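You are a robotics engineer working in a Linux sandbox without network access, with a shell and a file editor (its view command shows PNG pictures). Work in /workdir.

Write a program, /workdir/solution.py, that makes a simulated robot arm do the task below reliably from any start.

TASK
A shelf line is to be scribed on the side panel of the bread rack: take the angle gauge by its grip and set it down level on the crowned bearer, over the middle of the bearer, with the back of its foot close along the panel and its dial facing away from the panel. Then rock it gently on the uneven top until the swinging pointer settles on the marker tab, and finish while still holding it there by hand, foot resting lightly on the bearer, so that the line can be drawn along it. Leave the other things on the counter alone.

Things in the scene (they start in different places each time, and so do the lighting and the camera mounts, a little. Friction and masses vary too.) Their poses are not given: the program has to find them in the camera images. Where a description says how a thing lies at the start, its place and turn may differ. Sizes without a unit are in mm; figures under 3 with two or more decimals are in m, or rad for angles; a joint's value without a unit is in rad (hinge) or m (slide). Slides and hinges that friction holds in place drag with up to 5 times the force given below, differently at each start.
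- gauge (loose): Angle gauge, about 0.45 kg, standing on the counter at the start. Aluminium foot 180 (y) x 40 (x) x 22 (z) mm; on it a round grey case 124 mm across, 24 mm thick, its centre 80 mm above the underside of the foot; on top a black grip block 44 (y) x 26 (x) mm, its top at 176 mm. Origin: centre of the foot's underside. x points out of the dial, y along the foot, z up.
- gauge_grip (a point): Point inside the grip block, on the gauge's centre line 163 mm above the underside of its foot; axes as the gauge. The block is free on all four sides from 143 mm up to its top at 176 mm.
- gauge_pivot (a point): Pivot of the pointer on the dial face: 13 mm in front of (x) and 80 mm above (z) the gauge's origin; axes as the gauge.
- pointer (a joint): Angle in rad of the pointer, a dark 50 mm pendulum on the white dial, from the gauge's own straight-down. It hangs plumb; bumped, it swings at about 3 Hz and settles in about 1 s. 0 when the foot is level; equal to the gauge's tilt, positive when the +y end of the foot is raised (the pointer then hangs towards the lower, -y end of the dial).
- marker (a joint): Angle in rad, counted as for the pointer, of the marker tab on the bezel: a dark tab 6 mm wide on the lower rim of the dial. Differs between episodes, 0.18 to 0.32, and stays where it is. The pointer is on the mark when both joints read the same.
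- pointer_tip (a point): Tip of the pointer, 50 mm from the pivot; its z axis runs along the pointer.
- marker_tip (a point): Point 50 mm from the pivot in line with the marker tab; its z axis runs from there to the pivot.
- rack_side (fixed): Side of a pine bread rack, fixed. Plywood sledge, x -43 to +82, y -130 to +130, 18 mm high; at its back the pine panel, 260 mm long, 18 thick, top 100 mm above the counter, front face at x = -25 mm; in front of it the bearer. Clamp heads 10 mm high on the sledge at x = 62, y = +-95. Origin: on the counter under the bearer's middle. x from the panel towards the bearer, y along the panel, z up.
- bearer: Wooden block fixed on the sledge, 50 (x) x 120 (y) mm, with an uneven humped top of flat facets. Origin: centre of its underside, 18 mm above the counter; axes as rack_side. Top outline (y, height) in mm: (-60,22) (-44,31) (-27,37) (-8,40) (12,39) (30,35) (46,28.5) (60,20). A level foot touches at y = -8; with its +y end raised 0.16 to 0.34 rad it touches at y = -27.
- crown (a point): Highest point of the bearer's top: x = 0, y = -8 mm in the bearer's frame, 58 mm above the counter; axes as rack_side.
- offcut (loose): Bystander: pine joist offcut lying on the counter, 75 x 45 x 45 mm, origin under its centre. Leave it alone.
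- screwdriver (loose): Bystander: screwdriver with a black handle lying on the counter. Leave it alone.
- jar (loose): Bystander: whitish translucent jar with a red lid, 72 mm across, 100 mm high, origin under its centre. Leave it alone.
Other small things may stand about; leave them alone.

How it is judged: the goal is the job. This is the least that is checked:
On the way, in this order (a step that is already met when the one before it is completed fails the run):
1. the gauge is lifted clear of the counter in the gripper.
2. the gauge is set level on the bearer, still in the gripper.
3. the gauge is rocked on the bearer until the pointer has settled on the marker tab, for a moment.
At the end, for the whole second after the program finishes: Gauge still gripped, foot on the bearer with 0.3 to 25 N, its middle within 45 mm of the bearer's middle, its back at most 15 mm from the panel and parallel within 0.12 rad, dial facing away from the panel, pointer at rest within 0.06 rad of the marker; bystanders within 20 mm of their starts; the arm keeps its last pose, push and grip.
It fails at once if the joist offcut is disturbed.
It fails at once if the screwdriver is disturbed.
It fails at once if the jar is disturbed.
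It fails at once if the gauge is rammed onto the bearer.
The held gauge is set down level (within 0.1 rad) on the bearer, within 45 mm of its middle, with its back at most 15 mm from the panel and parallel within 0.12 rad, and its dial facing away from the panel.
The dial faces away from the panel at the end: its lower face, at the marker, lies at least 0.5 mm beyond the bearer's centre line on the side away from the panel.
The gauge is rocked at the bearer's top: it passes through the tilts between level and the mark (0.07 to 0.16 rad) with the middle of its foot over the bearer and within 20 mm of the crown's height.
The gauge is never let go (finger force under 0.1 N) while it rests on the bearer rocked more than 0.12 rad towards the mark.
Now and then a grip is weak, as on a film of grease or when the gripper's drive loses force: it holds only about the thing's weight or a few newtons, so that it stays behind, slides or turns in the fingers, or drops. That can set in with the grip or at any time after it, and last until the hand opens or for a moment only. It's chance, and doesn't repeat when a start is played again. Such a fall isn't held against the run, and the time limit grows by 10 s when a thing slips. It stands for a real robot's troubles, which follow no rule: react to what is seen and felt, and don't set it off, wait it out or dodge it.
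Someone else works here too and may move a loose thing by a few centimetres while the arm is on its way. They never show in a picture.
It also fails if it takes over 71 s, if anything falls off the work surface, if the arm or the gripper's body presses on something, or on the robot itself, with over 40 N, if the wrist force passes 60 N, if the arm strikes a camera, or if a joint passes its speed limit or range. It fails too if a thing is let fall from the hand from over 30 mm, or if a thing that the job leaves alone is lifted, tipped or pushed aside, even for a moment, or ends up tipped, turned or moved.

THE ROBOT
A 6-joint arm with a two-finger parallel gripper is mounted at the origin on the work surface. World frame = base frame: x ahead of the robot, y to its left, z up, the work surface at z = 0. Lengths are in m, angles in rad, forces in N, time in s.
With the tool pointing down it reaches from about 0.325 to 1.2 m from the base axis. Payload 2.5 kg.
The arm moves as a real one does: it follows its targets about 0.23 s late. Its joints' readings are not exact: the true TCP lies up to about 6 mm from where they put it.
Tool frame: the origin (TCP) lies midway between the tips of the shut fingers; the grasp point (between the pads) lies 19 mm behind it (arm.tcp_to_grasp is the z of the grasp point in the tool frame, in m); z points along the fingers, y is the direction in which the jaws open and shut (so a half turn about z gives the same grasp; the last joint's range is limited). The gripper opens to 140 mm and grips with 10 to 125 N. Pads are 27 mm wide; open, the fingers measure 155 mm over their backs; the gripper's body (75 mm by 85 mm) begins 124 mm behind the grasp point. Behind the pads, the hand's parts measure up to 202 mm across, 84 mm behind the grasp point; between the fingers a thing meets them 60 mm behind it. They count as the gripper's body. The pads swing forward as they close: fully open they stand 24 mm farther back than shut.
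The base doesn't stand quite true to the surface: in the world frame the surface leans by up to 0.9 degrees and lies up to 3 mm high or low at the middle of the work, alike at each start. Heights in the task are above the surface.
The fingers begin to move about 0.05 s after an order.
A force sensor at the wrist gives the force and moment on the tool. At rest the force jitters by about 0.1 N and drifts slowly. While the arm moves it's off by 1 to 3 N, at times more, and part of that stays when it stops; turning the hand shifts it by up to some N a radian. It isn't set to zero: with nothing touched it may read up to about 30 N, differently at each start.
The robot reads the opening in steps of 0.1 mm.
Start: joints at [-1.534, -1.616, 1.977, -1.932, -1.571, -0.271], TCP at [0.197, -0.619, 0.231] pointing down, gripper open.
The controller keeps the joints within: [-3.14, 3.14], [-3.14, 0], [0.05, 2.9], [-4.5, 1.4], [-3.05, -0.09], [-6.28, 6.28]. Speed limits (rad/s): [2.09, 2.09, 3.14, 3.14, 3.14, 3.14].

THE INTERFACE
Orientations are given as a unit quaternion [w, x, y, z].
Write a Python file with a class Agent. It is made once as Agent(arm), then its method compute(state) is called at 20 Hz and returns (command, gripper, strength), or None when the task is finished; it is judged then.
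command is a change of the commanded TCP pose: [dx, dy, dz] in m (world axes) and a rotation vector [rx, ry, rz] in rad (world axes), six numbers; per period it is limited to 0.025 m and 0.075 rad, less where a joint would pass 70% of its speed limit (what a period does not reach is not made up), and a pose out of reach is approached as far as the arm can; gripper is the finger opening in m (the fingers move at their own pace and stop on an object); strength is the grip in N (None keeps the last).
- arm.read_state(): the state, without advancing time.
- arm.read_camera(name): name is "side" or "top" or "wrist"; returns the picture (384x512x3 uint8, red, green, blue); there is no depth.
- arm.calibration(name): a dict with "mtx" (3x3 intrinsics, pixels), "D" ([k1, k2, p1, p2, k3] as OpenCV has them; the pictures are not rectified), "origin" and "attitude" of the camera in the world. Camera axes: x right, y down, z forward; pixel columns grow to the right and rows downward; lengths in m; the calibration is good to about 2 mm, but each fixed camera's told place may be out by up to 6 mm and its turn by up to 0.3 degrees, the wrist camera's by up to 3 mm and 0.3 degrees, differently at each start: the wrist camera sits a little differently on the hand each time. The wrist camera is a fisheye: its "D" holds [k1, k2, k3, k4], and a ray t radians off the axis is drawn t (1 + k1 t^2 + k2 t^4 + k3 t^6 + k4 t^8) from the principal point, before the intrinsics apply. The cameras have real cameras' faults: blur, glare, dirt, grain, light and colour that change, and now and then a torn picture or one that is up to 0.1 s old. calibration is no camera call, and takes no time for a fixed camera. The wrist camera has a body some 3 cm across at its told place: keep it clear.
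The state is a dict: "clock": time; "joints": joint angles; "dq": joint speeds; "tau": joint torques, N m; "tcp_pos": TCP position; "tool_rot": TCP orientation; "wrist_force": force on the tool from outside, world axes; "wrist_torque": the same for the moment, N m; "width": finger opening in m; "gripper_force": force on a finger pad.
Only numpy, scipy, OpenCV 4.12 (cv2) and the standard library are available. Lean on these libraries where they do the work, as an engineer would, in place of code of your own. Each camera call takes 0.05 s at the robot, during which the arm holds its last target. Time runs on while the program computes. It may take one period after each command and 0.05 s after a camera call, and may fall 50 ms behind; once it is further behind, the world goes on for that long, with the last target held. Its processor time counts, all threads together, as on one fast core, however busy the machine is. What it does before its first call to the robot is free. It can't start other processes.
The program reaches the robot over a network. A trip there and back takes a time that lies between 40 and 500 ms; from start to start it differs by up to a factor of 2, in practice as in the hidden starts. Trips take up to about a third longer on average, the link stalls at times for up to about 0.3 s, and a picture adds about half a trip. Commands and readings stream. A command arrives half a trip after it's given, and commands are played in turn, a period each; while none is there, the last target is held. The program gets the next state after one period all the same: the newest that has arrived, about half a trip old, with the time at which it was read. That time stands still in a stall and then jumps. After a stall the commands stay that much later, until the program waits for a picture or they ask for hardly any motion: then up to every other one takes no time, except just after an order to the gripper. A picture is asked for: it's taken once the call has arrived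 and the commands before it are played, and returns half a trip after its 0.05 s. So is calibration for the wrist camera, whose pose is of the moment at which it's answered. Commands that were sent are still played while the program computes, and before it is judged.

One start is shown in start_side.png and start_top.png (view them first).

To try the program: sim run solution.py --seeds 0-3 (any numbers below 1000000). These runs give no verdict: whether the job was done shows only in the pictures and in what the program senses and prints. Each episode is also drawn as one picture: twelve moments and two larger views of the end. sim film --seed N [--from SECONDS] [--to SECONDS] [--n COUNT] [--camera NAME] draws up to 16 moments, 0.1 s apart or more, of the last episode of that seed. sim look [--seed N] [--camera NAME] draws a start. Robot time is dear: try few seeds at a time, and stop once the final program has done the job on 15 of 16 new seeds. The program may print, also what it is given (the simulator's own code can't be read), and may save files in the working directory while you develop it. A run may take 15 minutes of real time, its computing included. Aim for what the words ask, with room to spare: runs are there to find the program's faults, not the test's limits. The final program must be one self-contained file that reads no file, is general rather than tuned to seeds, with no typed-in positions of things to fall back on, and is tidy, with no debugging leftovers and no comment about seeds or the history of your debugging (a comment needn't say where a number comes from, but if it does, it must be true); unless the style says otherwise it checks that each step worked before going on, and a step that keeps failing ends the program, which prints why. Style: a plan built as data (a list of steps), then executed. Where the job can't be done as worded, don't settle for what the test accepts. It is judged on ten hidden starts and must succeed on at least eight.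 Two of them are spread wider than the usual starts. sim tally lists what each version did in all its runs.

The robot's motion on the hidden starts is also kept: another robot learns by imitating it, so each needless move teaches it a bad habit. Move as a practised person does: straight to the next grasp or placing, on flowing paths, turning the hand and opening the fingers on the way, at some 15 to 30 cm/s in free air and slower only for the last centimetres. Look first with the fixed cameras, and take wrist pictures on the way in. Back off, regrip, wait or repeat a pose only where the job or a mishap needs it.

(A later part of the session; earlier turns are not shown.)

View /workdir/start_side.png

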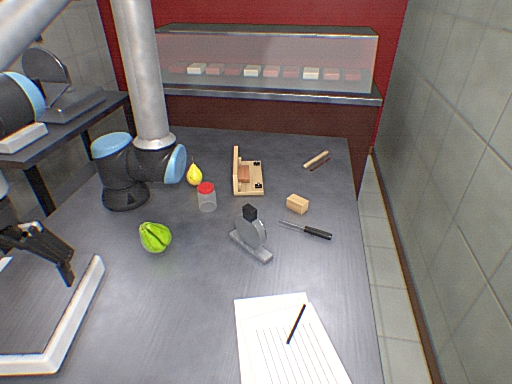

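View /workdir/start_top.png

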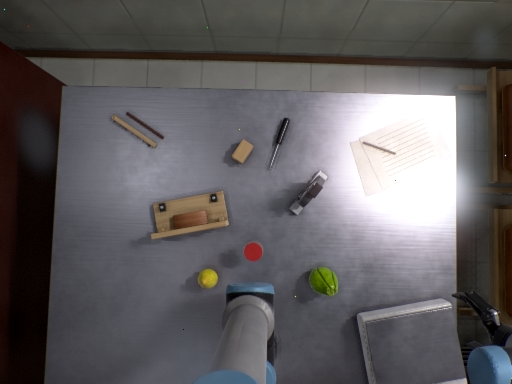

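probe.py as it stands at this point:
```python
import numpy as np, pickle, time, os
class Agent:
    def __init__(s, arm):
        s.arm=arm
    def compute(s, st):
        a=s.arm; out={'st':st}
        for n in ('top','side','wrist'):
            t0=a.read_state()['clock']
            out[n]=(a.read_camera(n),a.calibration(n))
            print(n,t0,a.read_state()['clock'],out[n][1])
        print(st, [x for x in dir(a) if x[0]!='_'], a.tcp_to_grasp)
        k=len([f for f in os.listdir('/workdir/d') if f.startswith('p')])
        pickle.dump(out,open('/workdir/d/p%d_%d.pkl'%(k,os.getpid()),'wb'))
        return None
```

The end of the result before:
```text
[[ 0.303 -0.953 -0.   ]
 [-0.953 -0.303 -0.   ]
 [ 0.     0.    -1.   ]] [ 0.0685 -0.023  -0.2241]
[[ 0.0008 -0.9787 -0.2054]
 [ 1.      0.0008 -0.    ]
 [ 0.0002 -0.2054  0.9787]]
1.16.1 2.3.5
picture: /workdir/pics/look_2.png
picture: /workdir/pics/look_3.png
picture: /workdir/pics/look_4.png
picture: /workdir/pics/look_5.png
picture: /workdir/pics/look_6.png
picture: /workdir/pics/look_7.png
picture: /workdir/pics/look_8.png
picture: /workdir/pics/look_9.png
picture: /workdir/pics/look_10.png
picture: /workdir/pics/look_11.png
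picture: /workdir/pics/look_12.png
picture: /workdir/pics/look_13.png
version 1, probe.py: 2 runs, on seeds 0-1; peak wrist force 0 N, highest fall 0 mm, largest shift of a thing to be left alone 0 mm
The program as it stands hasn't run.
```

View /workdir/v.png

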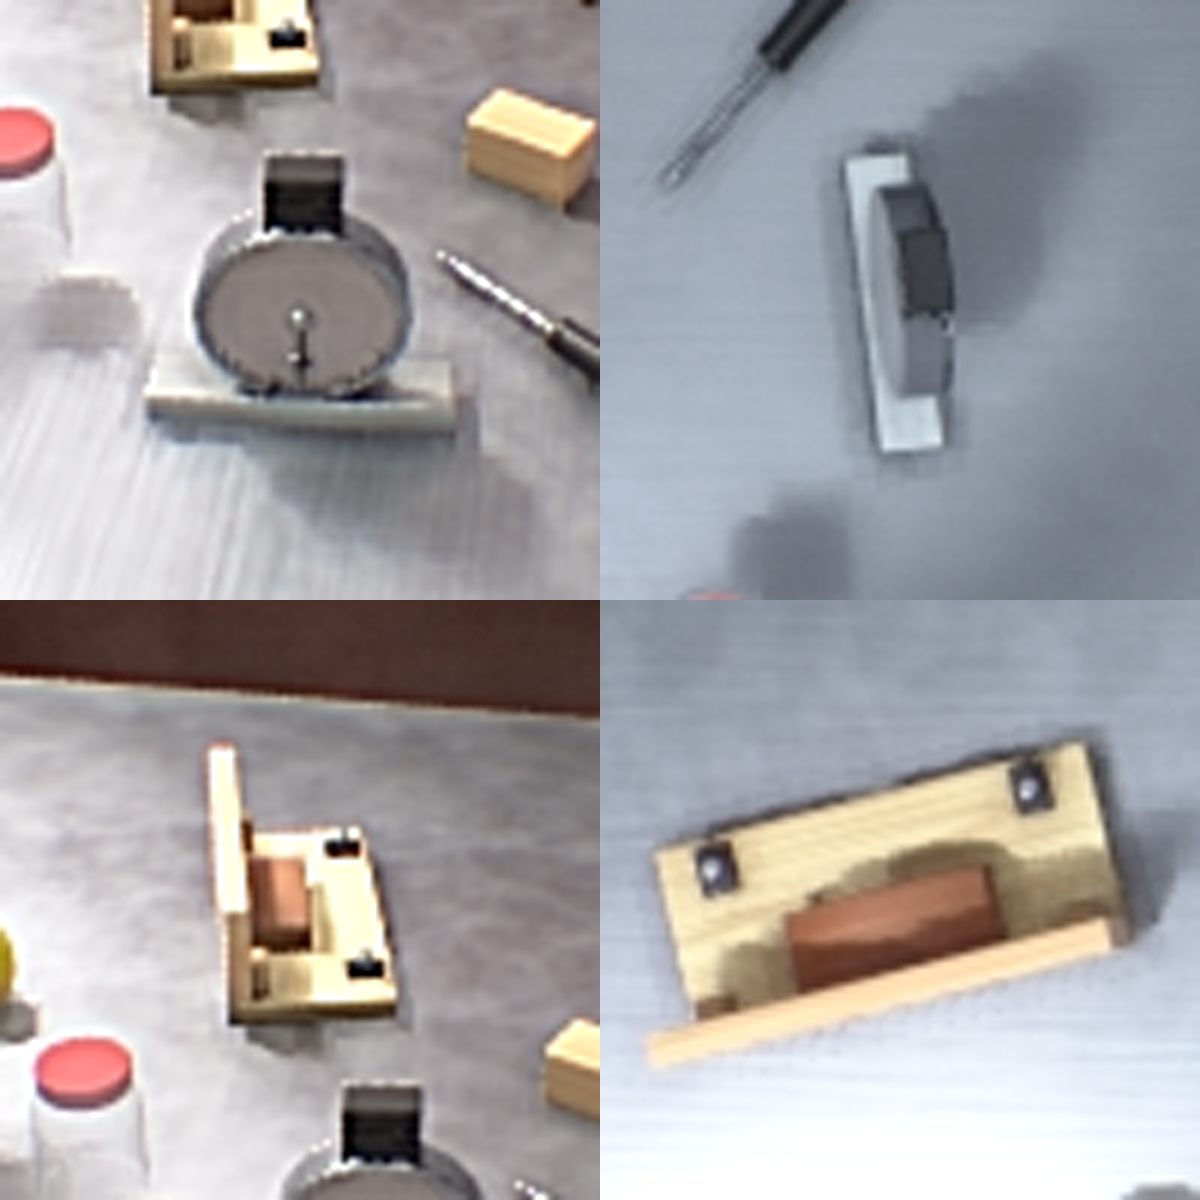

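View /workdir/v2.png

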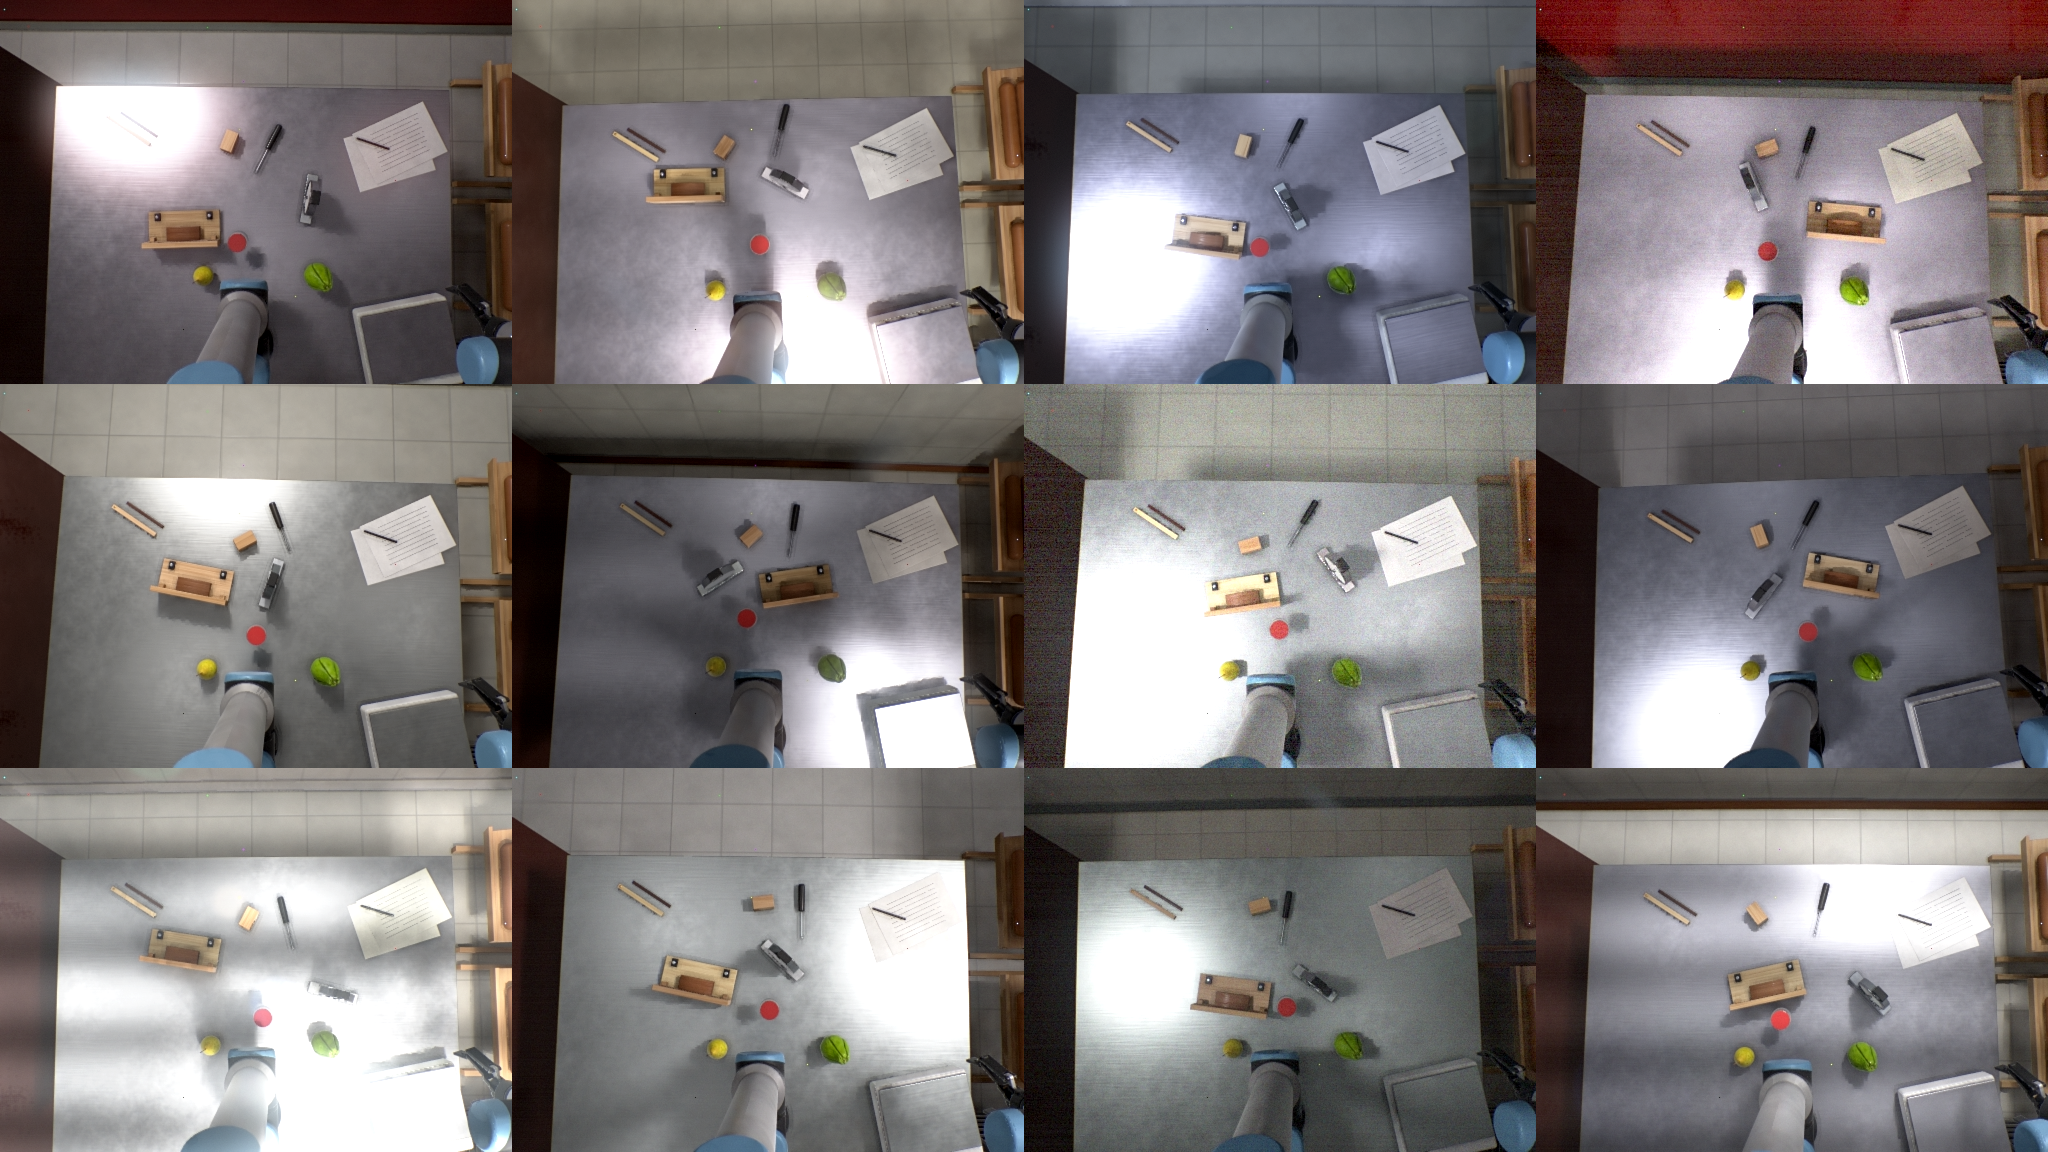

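```bash
cd /workdir; mv d/p0_*.pkl d/s0.pkl; mv d/p1_*.pkl d/s1.pkl; cat > probe.py <<'E'
import pickle
class Agent:
    def __init__(s, arm): s.arm=arm
    def compute(s, st):
        a=s.arm; out={'st':st}
        for n in ('top','side'): out[n]=(a.read_camera(n),a.calibration(n))
        print(a.read_state()['clock'])
        pickle.dump(out,open('/workdir/d/last.pkl','wb'))
E
for s in $(seq 2 19); do sim run probe.py --seeds $s | tr '\n' ' ' | sed 's/peaks.*printed//'; echo; mv d/last.pkl d/s$s.pkl; done
python3 -c "
import pickle,cv2,numpy as np
I=[cv2.resize(pickle.load(open('d/s%d.pkl'%i,'rb'))['side'][0][110:330,150:370],None,fx=1.8,fy=1.8,interpolation=cv2.INTER_CUBIC) for i in range(20)]
cv2.imwrite('v.png',np.vstack([np.hstack(I[i:i+5]) for i in range(0,20,5)])[...,::-1])"
```

View /workdir/v.png

```text
seed 2: ran (2.0 s)   :     0.6083 1 run 
seed 3: ran (1.97 s)   :     0.5833 1 run 
seed 4: ran (1.88 s)   :     0.5083 1 run 
seed 5: ran (2.2 s)   :     0.7833 1 run 
seed 6: ran (1.8 s)   :     0.4333 1 run 
seed 7: ran (2.03 s)   :     0.6333 1 run 
seed 8: ran (2.06 s)   :     0.6667 1 run 
seed 9: ran (1.83 s)   :     0.4667 1 run 
seed 10: ran (1.81 s)   :     0.4417 1 run 
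seed 11: ran (1.93 s)   :     0.5583 1 run 
seed 12: ran (2.03 s)   :     0.6167 1 run 
seed 13: ran (1.86 s)   :     0.475 1 run 
seed 14: ran (1.81 s)   :     0.45 1 run 
seed 15: ran (2.12 s)   :     0.7167 1 run 
seed 16: ran (1.92 s)   :     0.525 1 run 
seed 17: ran (2.06 s)   :     0.6583 1 run 
seed 18: ran (1.89 s)   :     0.5167 1 run 
seed 19: ran (2.02 s)   :     0.625 1 run
```

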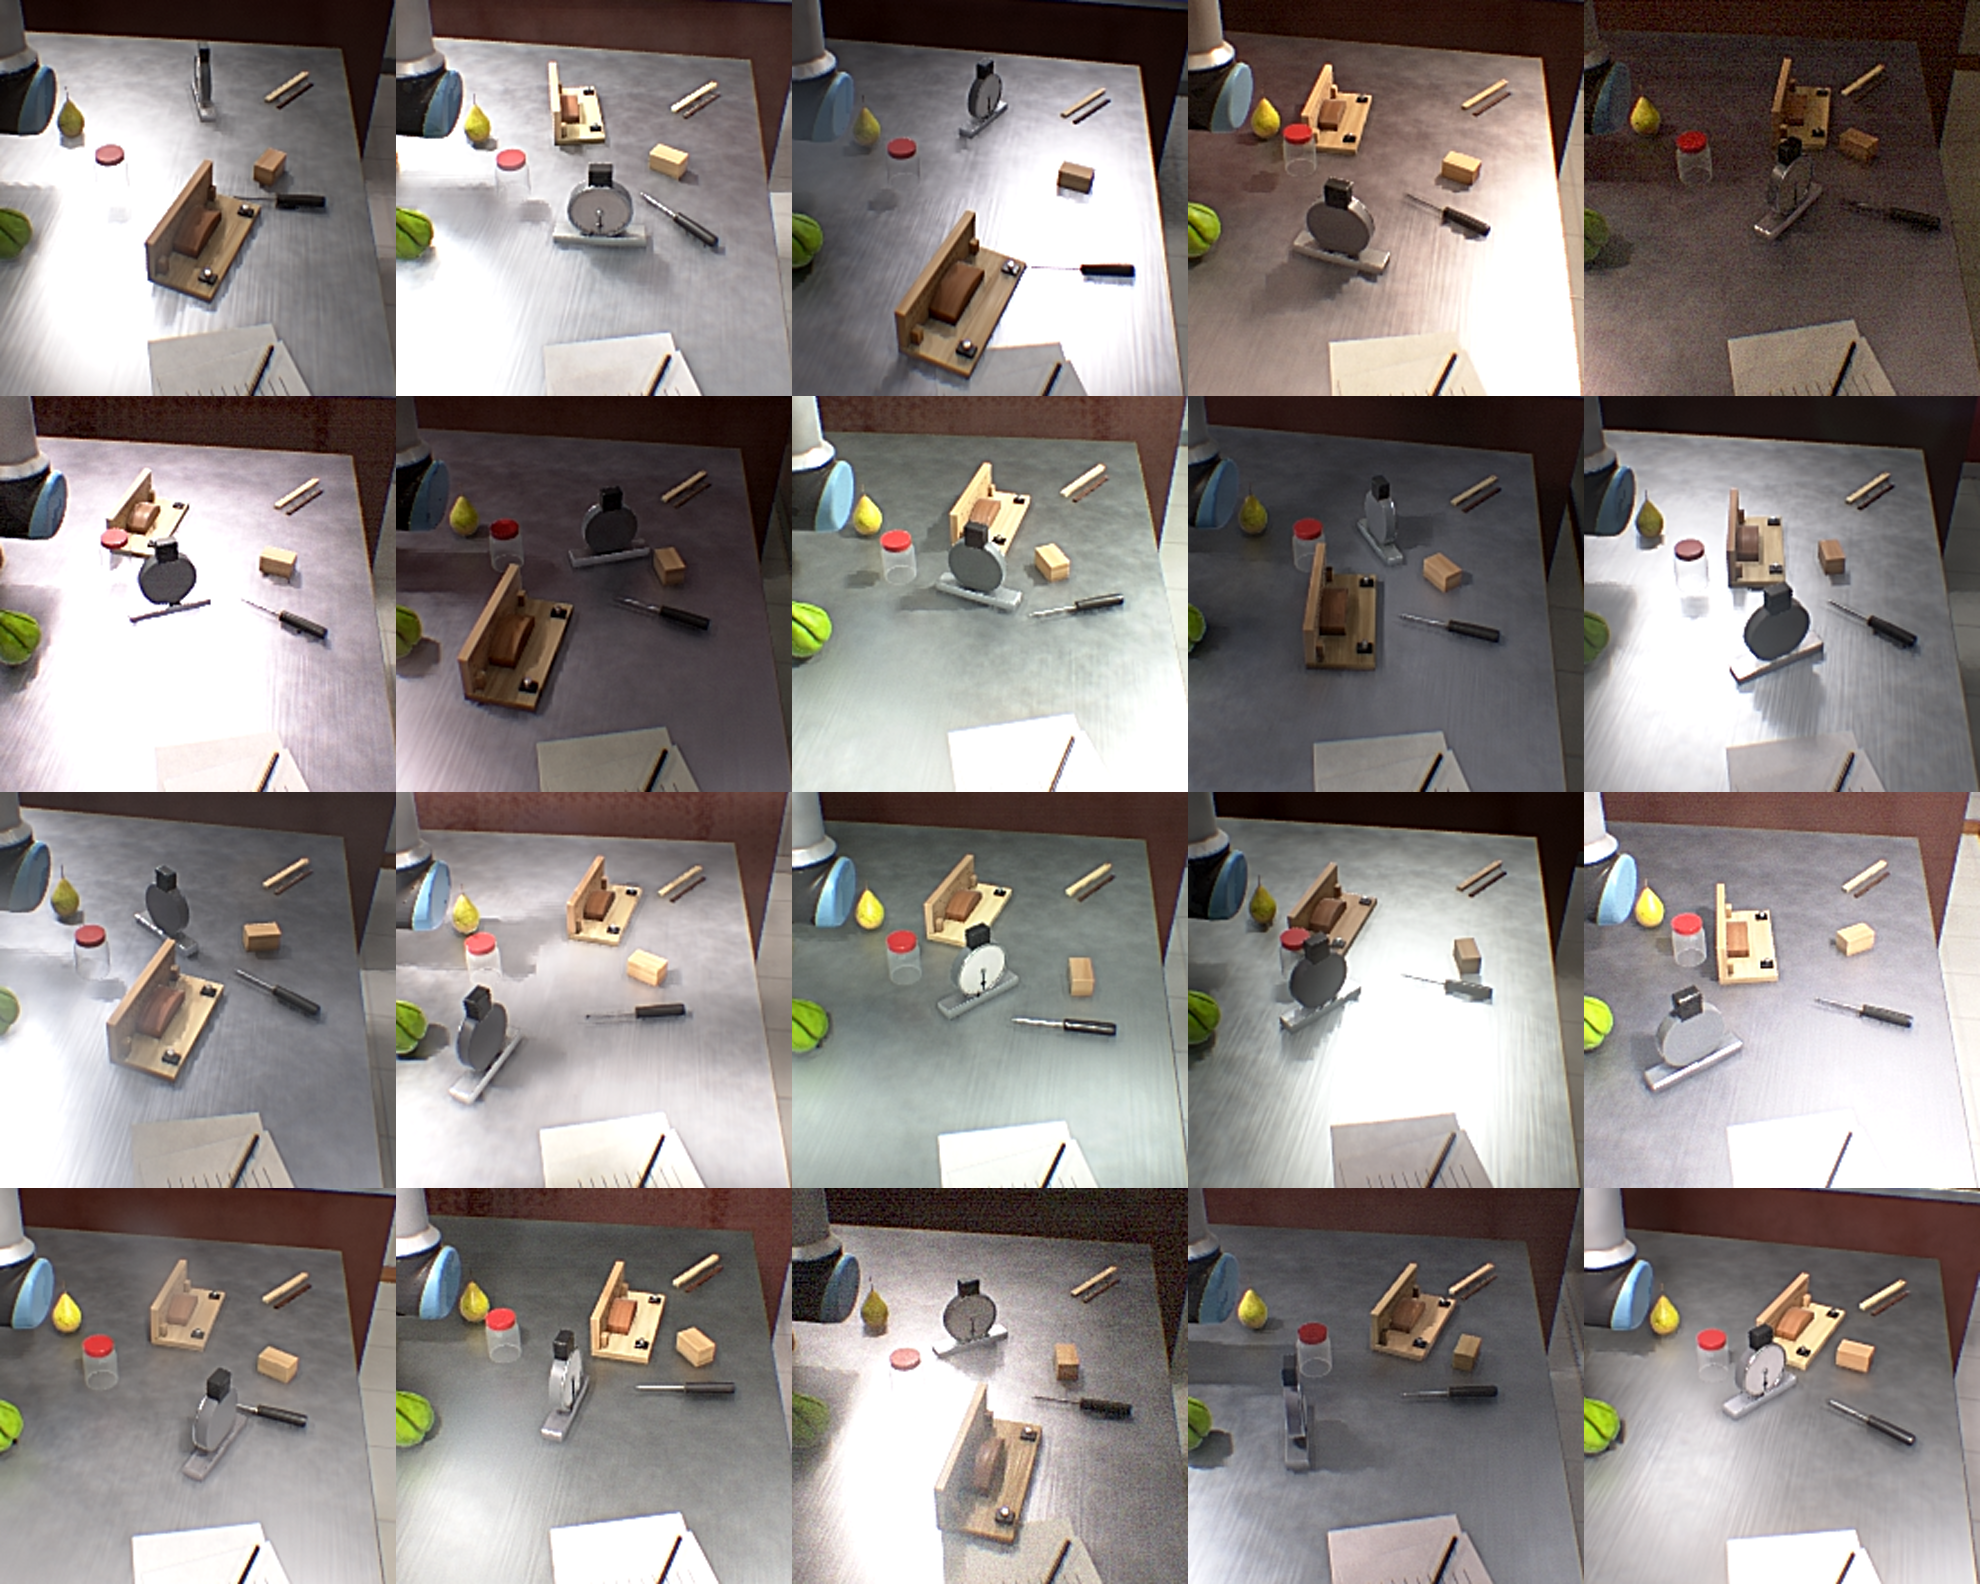

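```bash
cd /workdir; cat > p1.py <<'E'
"""Set the angle gauge on the bearer and rock it until its pointer is on the marker tab.

Poses are 4x4 matrices; lengths are in m unless marked as mm. The job itself is PLAN, at the end.
"""
from collections import deque, namedtuple

import cv2
import numpy as np
from scipy import ndimage
from scipy.interpolate import BSpline
from scipy.spatial.transform import Rotation

MM = 1e-3
PERIOD = 0.05
EX, EY, EZ = np.eye(3)

cv2.setNumThreads(1)


# ---------------------------------------------------------------- geometry

def turn(vector):
    return cv2.Rodrigues(np.asarray(vector, float))[0]


def rotvec(matrix):
    return Rotation.from_matrix(matrix).as_rotvec()


def pose(position=(0, 0, 0), rotation=np.eye(3)):
    result = np.eye(4)
    result[:3, :3], result[:3, 3] = rotation, position
    return result


def pose_from_quat(position, quat):
    return pose(position, Rotation.from_quat(np.roll(quat, -1)).as_matrix())


def inv(frame):
    return pose(-frame[:3, :3].T @ frame[:3, 3], frame[:3, :3].T)


def apply(frame, points):
    return np.asarray(points) @ frame[:3, :3].T + frame[:3, 3]


def heading(frame):
    """Turn of a frame about the vertical, taken from its y axis."""
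    return np.arctan2(-frame[0, 1], frame[1, 1])


def wrap(angle):
    return (angle + np.pi) % (2 * np.pi) - np.pi


def unit(vectors):
    return vectors / (np.linalg.norm(vectors, axis=-1, keepdims=True) + 1e-12)


HALF_TURN = pose(rotation=turn(np.pi * EZ))


# ---------------------------------------------------------------- shapes of the things

Prism = namedtuple("Prism", "x0 x1 outline")  # convex anticlockwise (y, z) outline drawn along x, mm


def box(x0, x1, y0, y1, z0, z1):
    return Prism(x0, x1, [(y0, z0), (y1, z0), (y1, z1), (y0, z1)])


class Shape:
    """A union of prisms, with points sampled along its edges."""

    def __init__(self, prisms, spacing):
        self.hulls, rows = [], []
        for x0, x1, outline in prisms:
            corners = np.c_[np.zeros(len(outline)), outline] * MM
            ends = np.roll(corners, -1, axis=0)
            normals = unit(np.cross(ends - corners, EX))
            back, front = x0 * MM * EX, x1 * MM * EX
            self.hulls.append((np.vstack([normals, -EX, EX]),
                               np.r_[(normals * corners).sum(1), -back[0], front[0]]))
            for a, b, normal, before in zip(corners, ends, normals, np.roll(normals, 1, axis=0)):
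                for p, q, other in ((a + back, b + back, -EX), (a + front, b + front, EX),
                                    (a + back, a + front, before)):
                    count = max(1, round(np.linalg.norm(q - p) / spacing))
                    rows += [(p + (q - p) * (i + 0.5) / count, unit(q - p), normal, other)
                             for i in range(count)]
        self.points, self.tangents, self.left, self.right = np.array(rows).transpose(1, 0, 2)
        self.sharp = (self.left * self.right).sum(1) < 0.7

    def hides(self, points, eye):
        """Which points are hidden from the eye by this shape (all in the shape's frame)."""
        hidden = np.zeros(len(points), bool)
        for normals, offsets in self.hulls:
            room = offsets - 0.2 * MM - points @ normals.T
            rate = (eye - points) @ normals.T + 1e-12
            crossing = room / rate
            enter = np.where(rate < 0, crossing, 0).max(1)
            leave = np.where(rate > 0, crossing, 1).min(1)
            hidden |= np.maximum(enter, 0) < np.minimum(leave, 1)
        return hidden

    def edges(self, frame, eye):
        """World points and directions of the edges that show from the eye."""
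        eye = apply(inv(frame), eye)
        sight = eye - self.points
        left, right = (sight * self.left).sum(1) > 0, (sight * self.right).sum(1) > 0
        index = np.flatnonzero(np.where(self.sharp, left | right, left ^ right))
        index = index[~self.hides(self.points[index], eye)]
        return apply(frame, self.points[index]), self.tangents[index] @ frame[:3, :3].T


BEARER_TOP = np.array([(60, 20), (46, 28.5), (30, 35), (12, 39), (-8, 40), (-27, 37), (-44, 31),
                       (-60, 22)]) + (0, 18)
CASE_OUTLINE = [(62 * np.cos(a), 80 + 62 * np.sin(a)) for a in np.arange(48) * np.pi / 24]
GAUGE = Shape([box(-20, 20, -90, 90, 0, 22), Prism(-12, 12, CASE_OUTLINE),
               box(-13, 13, -22, 22, 140, 176)], 5 * MM)
RACK = Shape([box(-43, 82, -130, 130, 0, 18), box(-43, -25, -130, 130, 0, 100),
              Prism(-25, 25, [(-60, 18), (60, 18), *BEARER_TOP]),
              box(50, 74, 83, 107, 18, 28), box(50, 74, -107, -83, 18, 28)], 8 * MM)


# ---------------------------------------------------------------- vision

def sample(image, pixels):
    """Interpolated image values at a 2-D array of pixels."""
    return cv2.remap(image, pixels.astype(np.float32), None, cv2.INTER_LINEAR)


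class View:
    """A picture, the camera that took it, and the edges in it."""

    def __init__(self, picture, lens, frame, fisheye=False, blockers=()):
        self.lens, self.frame, self.fisheye = lens, frame, fisheye
        self.eye = frame[:3, 3]
        self.blockers = list(blockers)  # (shape, pose) of whatever is known to stand in the way
        colour = picture.astype(np.float32)
        self.grey = cv2.cvtColor(colour, cv2.COLOR_RGB2GRAY)
        unclipped = self.grey[::3, ::3] < 250
        grain = np.abs(cv2.Laplacian(self.grey, cv2.CV_32F))[::3, ::3][unclipped]
        self.noise = float(np.median(grain)) / 3 if grain.size else 1.0
        smooth = cv2.GaussianBlur(colour, (0, 0), 0.7 if self.noise < 4 else 1.0)
        gx = cv2.Scharr(smooth, cv2.CV_32F, 1, 0, scale=1 / 32)
        gy = cv2.Scharr(smooth, cv2.CV_32F, 0, 1, scale=1 / 32)
        self.gx, self.gy = gx, gy
        mean = np.full((1, 3), 1 / 3, np.float32)
        xx, yy, xy = (cv2.transform(a * b, mean) for a, b in ((gx, gx), (gy, gy), (gx, gy)))
        self.faint = 0.5 + 0.3 * self.noise + 0.025 * cv2.blur(self.grey, (15, 15))
        # Edge direction as a doubled-angle vector, whose length tends to 1 on clear edges.
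        scale = 1 / (xx + yy + self.faint ** 2)
        self.field = cv2.merge([(xx - yy) * scale, 2 * xy * scale])

    def project(self, points):
        local = (points - self.eye) @ self.frame[:3, :3]
        depth = np.maximum(local[..., 2], 0.01)
        x, y = local[..., 0] / depth, local[..., 1] / depth
        r2 = x * x + y * y + 1e-12
        if self.fisheye:
            angle = np.arctan(np.sqrt(r2))
            gain = angle * np.polyval([*self.lens["D"][::-1], 1], angle ** 2) / np.sqrt(r2)
            u, v = x * gain, y * gain
        else:
            k1, k2, p1, p2, k3 = self.lens["D"]
            gain = np.polyval([k3, k2, k1, 1], np.minimum(r2, 1.5))
            u = x * gain + 2 * p1 * x * y + p2 * (r2 + 2 * x * x)
            v = y * gain + 2 * p2 * x * y + p1 * (r2 + 2 * y * y)
        k = self.lens["mtx"]
        return np.stack([k[0][0] * u + k[0][2], k[1][1] * v + k[1][2]], axis=-1)

    def shows(self, points, owner):
        pixels = self.project(points)
        seen = ((pixels > 3) & (pixels < np.array(self.grey.shape[::-1]) - 4)).all(1)
        for shape, frame in self.blockers:
            if shape is not owner:
                back = inv(frame)
                seen &= ~shape.hides(apply(back, points), apply(back, self.eye))
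        return seen

    def edges(self, shape, frame):
        """World points, pixels and picture normals of the shape's visible edges."""
        points, tangents = shape.edges(frame, self.eye)
        seen = self.shows(points, shape)
        points, tangents = points[seen], tangents[seen]
        pixels = self.project(points)
        along = unit(self.project(points + MM * tangents) - pixels)
        return points, pixels, along[:, ::-1] * (1, -1)


def doubled(normals):
    x, y = normals.T
    return np.c_[x * x - y * y, 2 * x * y]


def agreement(shape, frame, views):
    """How well the pictures' edges bear out a pose: about 0 by chance, 1 at best."""
    total = 0.0
    for view in views:
        _, pixels, normals = view.edges(shape, frame)
        if len(pixels):
            total += (sample(view.field, pixels[None])[0] * doubled(normals)).sum() / (len(pixels) + 10)
    return total / len(views)


def sweep(shape, views, centre, reach, step, stances):
    """Slide each stance (a pose over the world origin) over a square; give the best (score, pose)s."""
    cells, margin, layer = round(reach / step), int(0.19 / step), 0.03
    size = 2 * cells + 1
    ticks = np.arange(-cells - margin, cells + margin + 1) * step
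    plane = np.stack(np.meshgrid(centre[0] + ticks, centre[1] + ticks, [0.0], indexing="ij"), -1)[:, :, 0]
    middle = pose((*centre, 0))
    scores = np.zeros((len(stances), size, size), np.float32)
    for view in views:
        spread = 0.45 * step * view.lens["mtx"][0][0] / np.linalg.norm(view.eye - middle[:3, 3])
        field = cv2.GaussianBlur(view.field, (0, 0), spread)
        templates = []
        for stance in stances:
            points, _, normals = (part[::2] for part in view.edges(shape, middle @ stance))
            # Each point is moved along its line of sight into the nearest horizontal layer.
            level = np.round(points[:, 2] / layer).astype(int).clip(0)
            sight = points - view.eye
            points = points + sight * ((level * layer - points[:, 2]) / sight[:, 2])[:, None]
            cell = (np.round((points[:, :2] - centre) / step).astype(int) + margin).clip(0, 2 * margin)
            templates.append((level, cell, doubled(normals).astype(np.float32)))
        top = max(level.max(initial=0) for level, _, _ in templates)
        layers = np.array([sample(field, view.project(plane + i * layer * EZ)).transpose(2, 0, 1)
                           for i in range(top + 1)], order="C")
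        windows = np.lib.stride_tricks.sliding_window_view(layers, (size, size), axis=(2, 3))
        for score, (level, cell, weights) in zip(scores, templates):
            score += np.tensordot(weights, windows[level, :, cell[:, 0], cell[:, 1]], 2) / (len(level) + 5)
    best = scores.max(0)
    peaks = np.argwhere(best == ndimage.maximum_filter(best, 5))
    peaks = sorted(peaks, key=lambda ij: -best[tuple(ij)])[:4]
    return [(best[i, j], pose(((i - cells) * step, (j - cells) * step, 0)) @ middle
             @ stances[scores[:, i, j].argmax()]) for i, j in peaks]


def refine(shape, frame, views, slack, about=(0, 0, 0), spans=(3, 2, 1.5, 1, 0.8)):
    """Pull a pose onto the pictures' edges.

    slack is the expected error of the pose along and about its own axes at the point `about`;
    spans are the distances in pixels over which edges attract, round by round.
    """
    offsets = np.arange(-6, 6.1, 0.5)
    moved, stiffness = np.zeros(6), 1 / np.square(slack)
    for span in spans:
        rows, gaps, strengths = [], [], []
        pivot, axes = apply(frame, about), frame[:3, :3].T
        for view in views:
            points, pixels, normals = view.edges(shape, frame)
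            if not len(points):
                continue
            line = pixels[:, None] + offsets[:, None] * normals[:, None]
            slope = (sample(view.gx, line) * normals[:, :1, None] + sample(view.gy, line) * normals[:, 1:, None])
            slope = np.sqrt((slope ** 2).mean(2)) / sample(view.faint, line)
            aligned = (sample(view.field, line) * doubled(normals)[:, None]).sum(2).clip(0)
            before, here, after = slope[:, :-2], slope[:, 1:-1], slope[:, 2:]
            peak = (here > before) & (here >= after)
            shift = 0.25 * (after - before) / np.maximum(2 * here - before - after, 1e-6)
            gaps.append(offsets[1:-1] + np.where(peak, shift, 0))
            strengths.append(peak * aligned[:, 1:-1] * np.sqrt(here.clip(0, 9)))
            motions = np.concatenate([np.broadcast_to(axes[:, None], (3, *points.shape)),
                                      np.cross(axes[:, None], points - pivot)])
            rows.append(((view.project(points + 1e-4 * motions) - pixels) * normals).sum(2).T / 1e-4)
        if not rows:
            break
        rows, gaps, strengths = np.vstack(rows), np.vstack(gaps), np.vstack(strengths)
        change = np.zeros(6)
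        for _ in range(4):
            pull = strengths * np.exp(-0.5 * ((gaps - (rows @ change)[:, None]) / span) ** 2)
            total = pull.sum(1) + 1e-9
            weighted = rows.T * (total / (total + 0.5))
            change = np.linalg.solve(weighted @ rows + np.diag(stiffness),
                                     weighted @ ((pull * gaps).sum(1) / total) - stiffness * moved)
        moved += change
        frame = frame @ pose(about + change[:3], turn(change[3:])) @ inv(pose(about))
    return frame


def best_fit(shape, views, guesses, slack, count=4):
    """Refine the most promising guesses; give the (agreement, pose) of the winner."""
    guesses = sorted(guesses, key=lambda guess: -guess[0])[:count]
    frames = [refine(shape, frame, views, slack) for score, frame in guesses if score >= 0.75 * guesses[0][0]]
    return max(((agreement(shape, frame, views), frame) for frame in frames), key=lambda fit: fit[0],
               default=(0.0, None))


def upright(yaws):
    return [pose(rotation=turn(yaw * EZ)) for yaw in yaws]


ON_COUNTER = np.array([0.02, 0.02, 0.002, 0.004, 0.004, 0.2])


def survey(shape, views, stances, slack=ON_COUNTER):
    """Search the whole work area in front of the robot."""
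    guesses = [guess for x in (0.45, 0.75) for y in (-0.32, 0.0, 0.32)
               for guess in sweep(shape, views, (x, y), 0.165, 7 * MM, stances)]
    return best_fit(shape, views, guesses, slack)
E
cat > t1.py <<'E'
import os; os.environ['OPENBLAS_NUM_THREADS']='1'
from p1 import *
import pickle,time
np.set_printoptions(precision=3,suppress=True,linewidth=150)
def crop(im,v,shape,T,r=50,k=4):
    c=v.project(apply(T,[0,0,.06])).round().astype(int)
    M=np.array([[k,0,-(c[0]-r)*k],[0,k,-(c[1]-r)*k]],float)
    o=cv2.warpAffine(im,M,(int(2*r*k),int(2*r*k)),flags=cv2.INTER_CUBIC)
    for p in v.edges(shape,T)[1]: cv2.circle(o,tuple(((p-c+r)*k).round().astype(int)),1,(0,255,0),-1)
    return o
if __name__=='__main__':
  G=[];Rk=[]
  for s in range(20):
    d=pickle.load(open('d/s%d.pkl'%s,'rb'));t=time.time()
    V=[View(d[n][0],d[n][1],pose_from_quat(d[n][1]['origin'],d[n][1]['attitude'])) for n in('top','side')]
    t1=time.time()
    a,g=survey(GAUGE,V,upright(np.arange(20)*np.pi/20));t2=time.time()
    b,r=survey(RACK,V,upright(np.arange(48)*np.pi/24));t3=time.time()
    print(s,'%.2f'%a,g[:3,3],'%.2f'%heading(g),'| %.2f'%b,r[:3,3],'%.2f'%heading(r),np.array([t1-t,t2-t1,t3-t2]),np.array([v.noise for v in V]))
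    pickle.dump((g,r),open('d/f%d.pkl'%s,'wb'))
    G.append(np.hstack([crop(d[n][0],v,GAUGE,g,42,3) for n,v in zip(('top','side'),V)]))
    Rk.append(np.hstack([crop(d[n][0],v,RACK,r,50,2.5) for n,v in zip(('top','side'),V)]))
  for n,I in(('v.png',G),('v2.png',Rk)): cv2.imwrite(n,np.vstack([np.hstack(I[i:i+4]) for i in range(0,20,4)])[...,::-1])
E
python3 t1.py
```

View /workdir/v.png

View /workdir/v2.png

```text
0 0.47 [ 0.551  0.343 -0.003] 0.24 | 0.61 [ 0.606 -0.173 -0.001] -0.29 [0.035 0.589 1.114] [1.134 0.978]
1 0.60 [ 0.603 -0.14  -0.008] 1.69 | 0.64 [ 0.446  0.304 -0.009] 0.27 [0.027 0.599 0.95 ] [1.172 1.337]
2 0.52 [ 0.522  0.315 -0.003] 2.73 | 0.65 [ 0.578 -0.299  0.001] -0.24 [0.018 0.471 0.884] [3.192 1.012]
3 0.44 [ 0.532 -0.22   0.002] 1.42 | 0.55 [ 0.397  0.233 -0.009] 0.05 [0.014 0.499 0.898] [1.509 2.226]
4 0.32 [ 0.565  0.227 -0.005] -0.01 | 0.57 [ 0.602  0.255 -0.002] -0.00 [0.018 0.468 0.989] [1.087 6.018]
5 0.48 [ 0.512 -0.069 -0.   ] 2.07 | 0.47 [0.389 0.23  0.001] -0.13 [0.024 0.53  0.961] [1.199 3.014]
6 0.52 [0.607 0.108 0.004] 2.01 | 0.55 [ 0.467 -0.216  0.003] -0.07 [0.017 0.534 1.027] [5.111 1.474]
7 0.50 [ 0.552 -0.061  0.004] 1.22 | 0.63 [0.531 0.216 0.003] -0.17 [0.018 0.47  0.976] [1.062 1.701]
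8 0.48 [ 0.561  0.153 -0.004] 0.58 | 0.62 [ 0.518 -0.131 -0.003] 0.17 [0.016 0.528 1.091] [1.265 1.196]
9 0.44 [ 0.607 -0.213  0.003] 2.23 | 0.45 [ 0.503  0.123 -0.003] 0.16 [0.019 0.604 0.991] [5.946 1.   ]
10 0.44 [0.507 0.114 0.001] 0.90 | 0.65 [ 0.553 -0.167  0.003] -0.20 [0.019 0.516 0.943] [1.449 1.134]
11 0.49 [ 0.427 -0.273 -0.008] 2.87 | 0.61 [ 0.563  0.267 -0.002] -0.16 [0.017 0.576 1.035] [1.272 1.027]
12 0.48 [ 0.557 -0.062  0.003] 2.40 | 0.60 [0.465 0.243 0.   ] -0.19 [0.023 0.505 1.023] [1.567 1.399]
13 0.35 [ 0.47  -0.138  0.001] 2.46 | 0.44 [0.42  0.165 0.008] -0.14 [0.02  0.466 0.975] [3.395 1.   ]
14 0.51 [ 0.431  0.032 -0.   ] 0.19 | 0.62 [ 0.479  0.085 -0.007] 0.22 [0.019 0.534 1.133] [1.676 3.21 ]
15 0.44 [ 0.66  -0.186 -0.002] 2.80 | 0.61 [ 0.519  0.256 -0.004] -0.08 [0.014 0.476 0.974] [1.357 1.   ]
16 0.46 [ 0.526 -0.136 -0.007] 3.03 | 0.64 [ 0.606  0.166 -0.001] -0.09 [0.014 0.533 1.163] [3.025 2.657]
17 0.40 [ 0.493  0.115 -0.004] 2.24 | 0.53 [ 0.595 -0.276 -0.004] -0.07 [0.02  0.553 1.039] [1.23  7.532]
18 0.39 [ 0.452 -0.2   -0.002] 0.28 | 0.56 [0.622 0.208 0.005] -0.25 [0.013 0.438 0.89 ] [1.663 2.178]
19 0.52 [ 0.537 -0.044 -0.004] 2.54 | 0.58 [ 0.567  0.223 -0.001] -0.26 [0.017 0.512 0.928] [1.1   0.935]
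```

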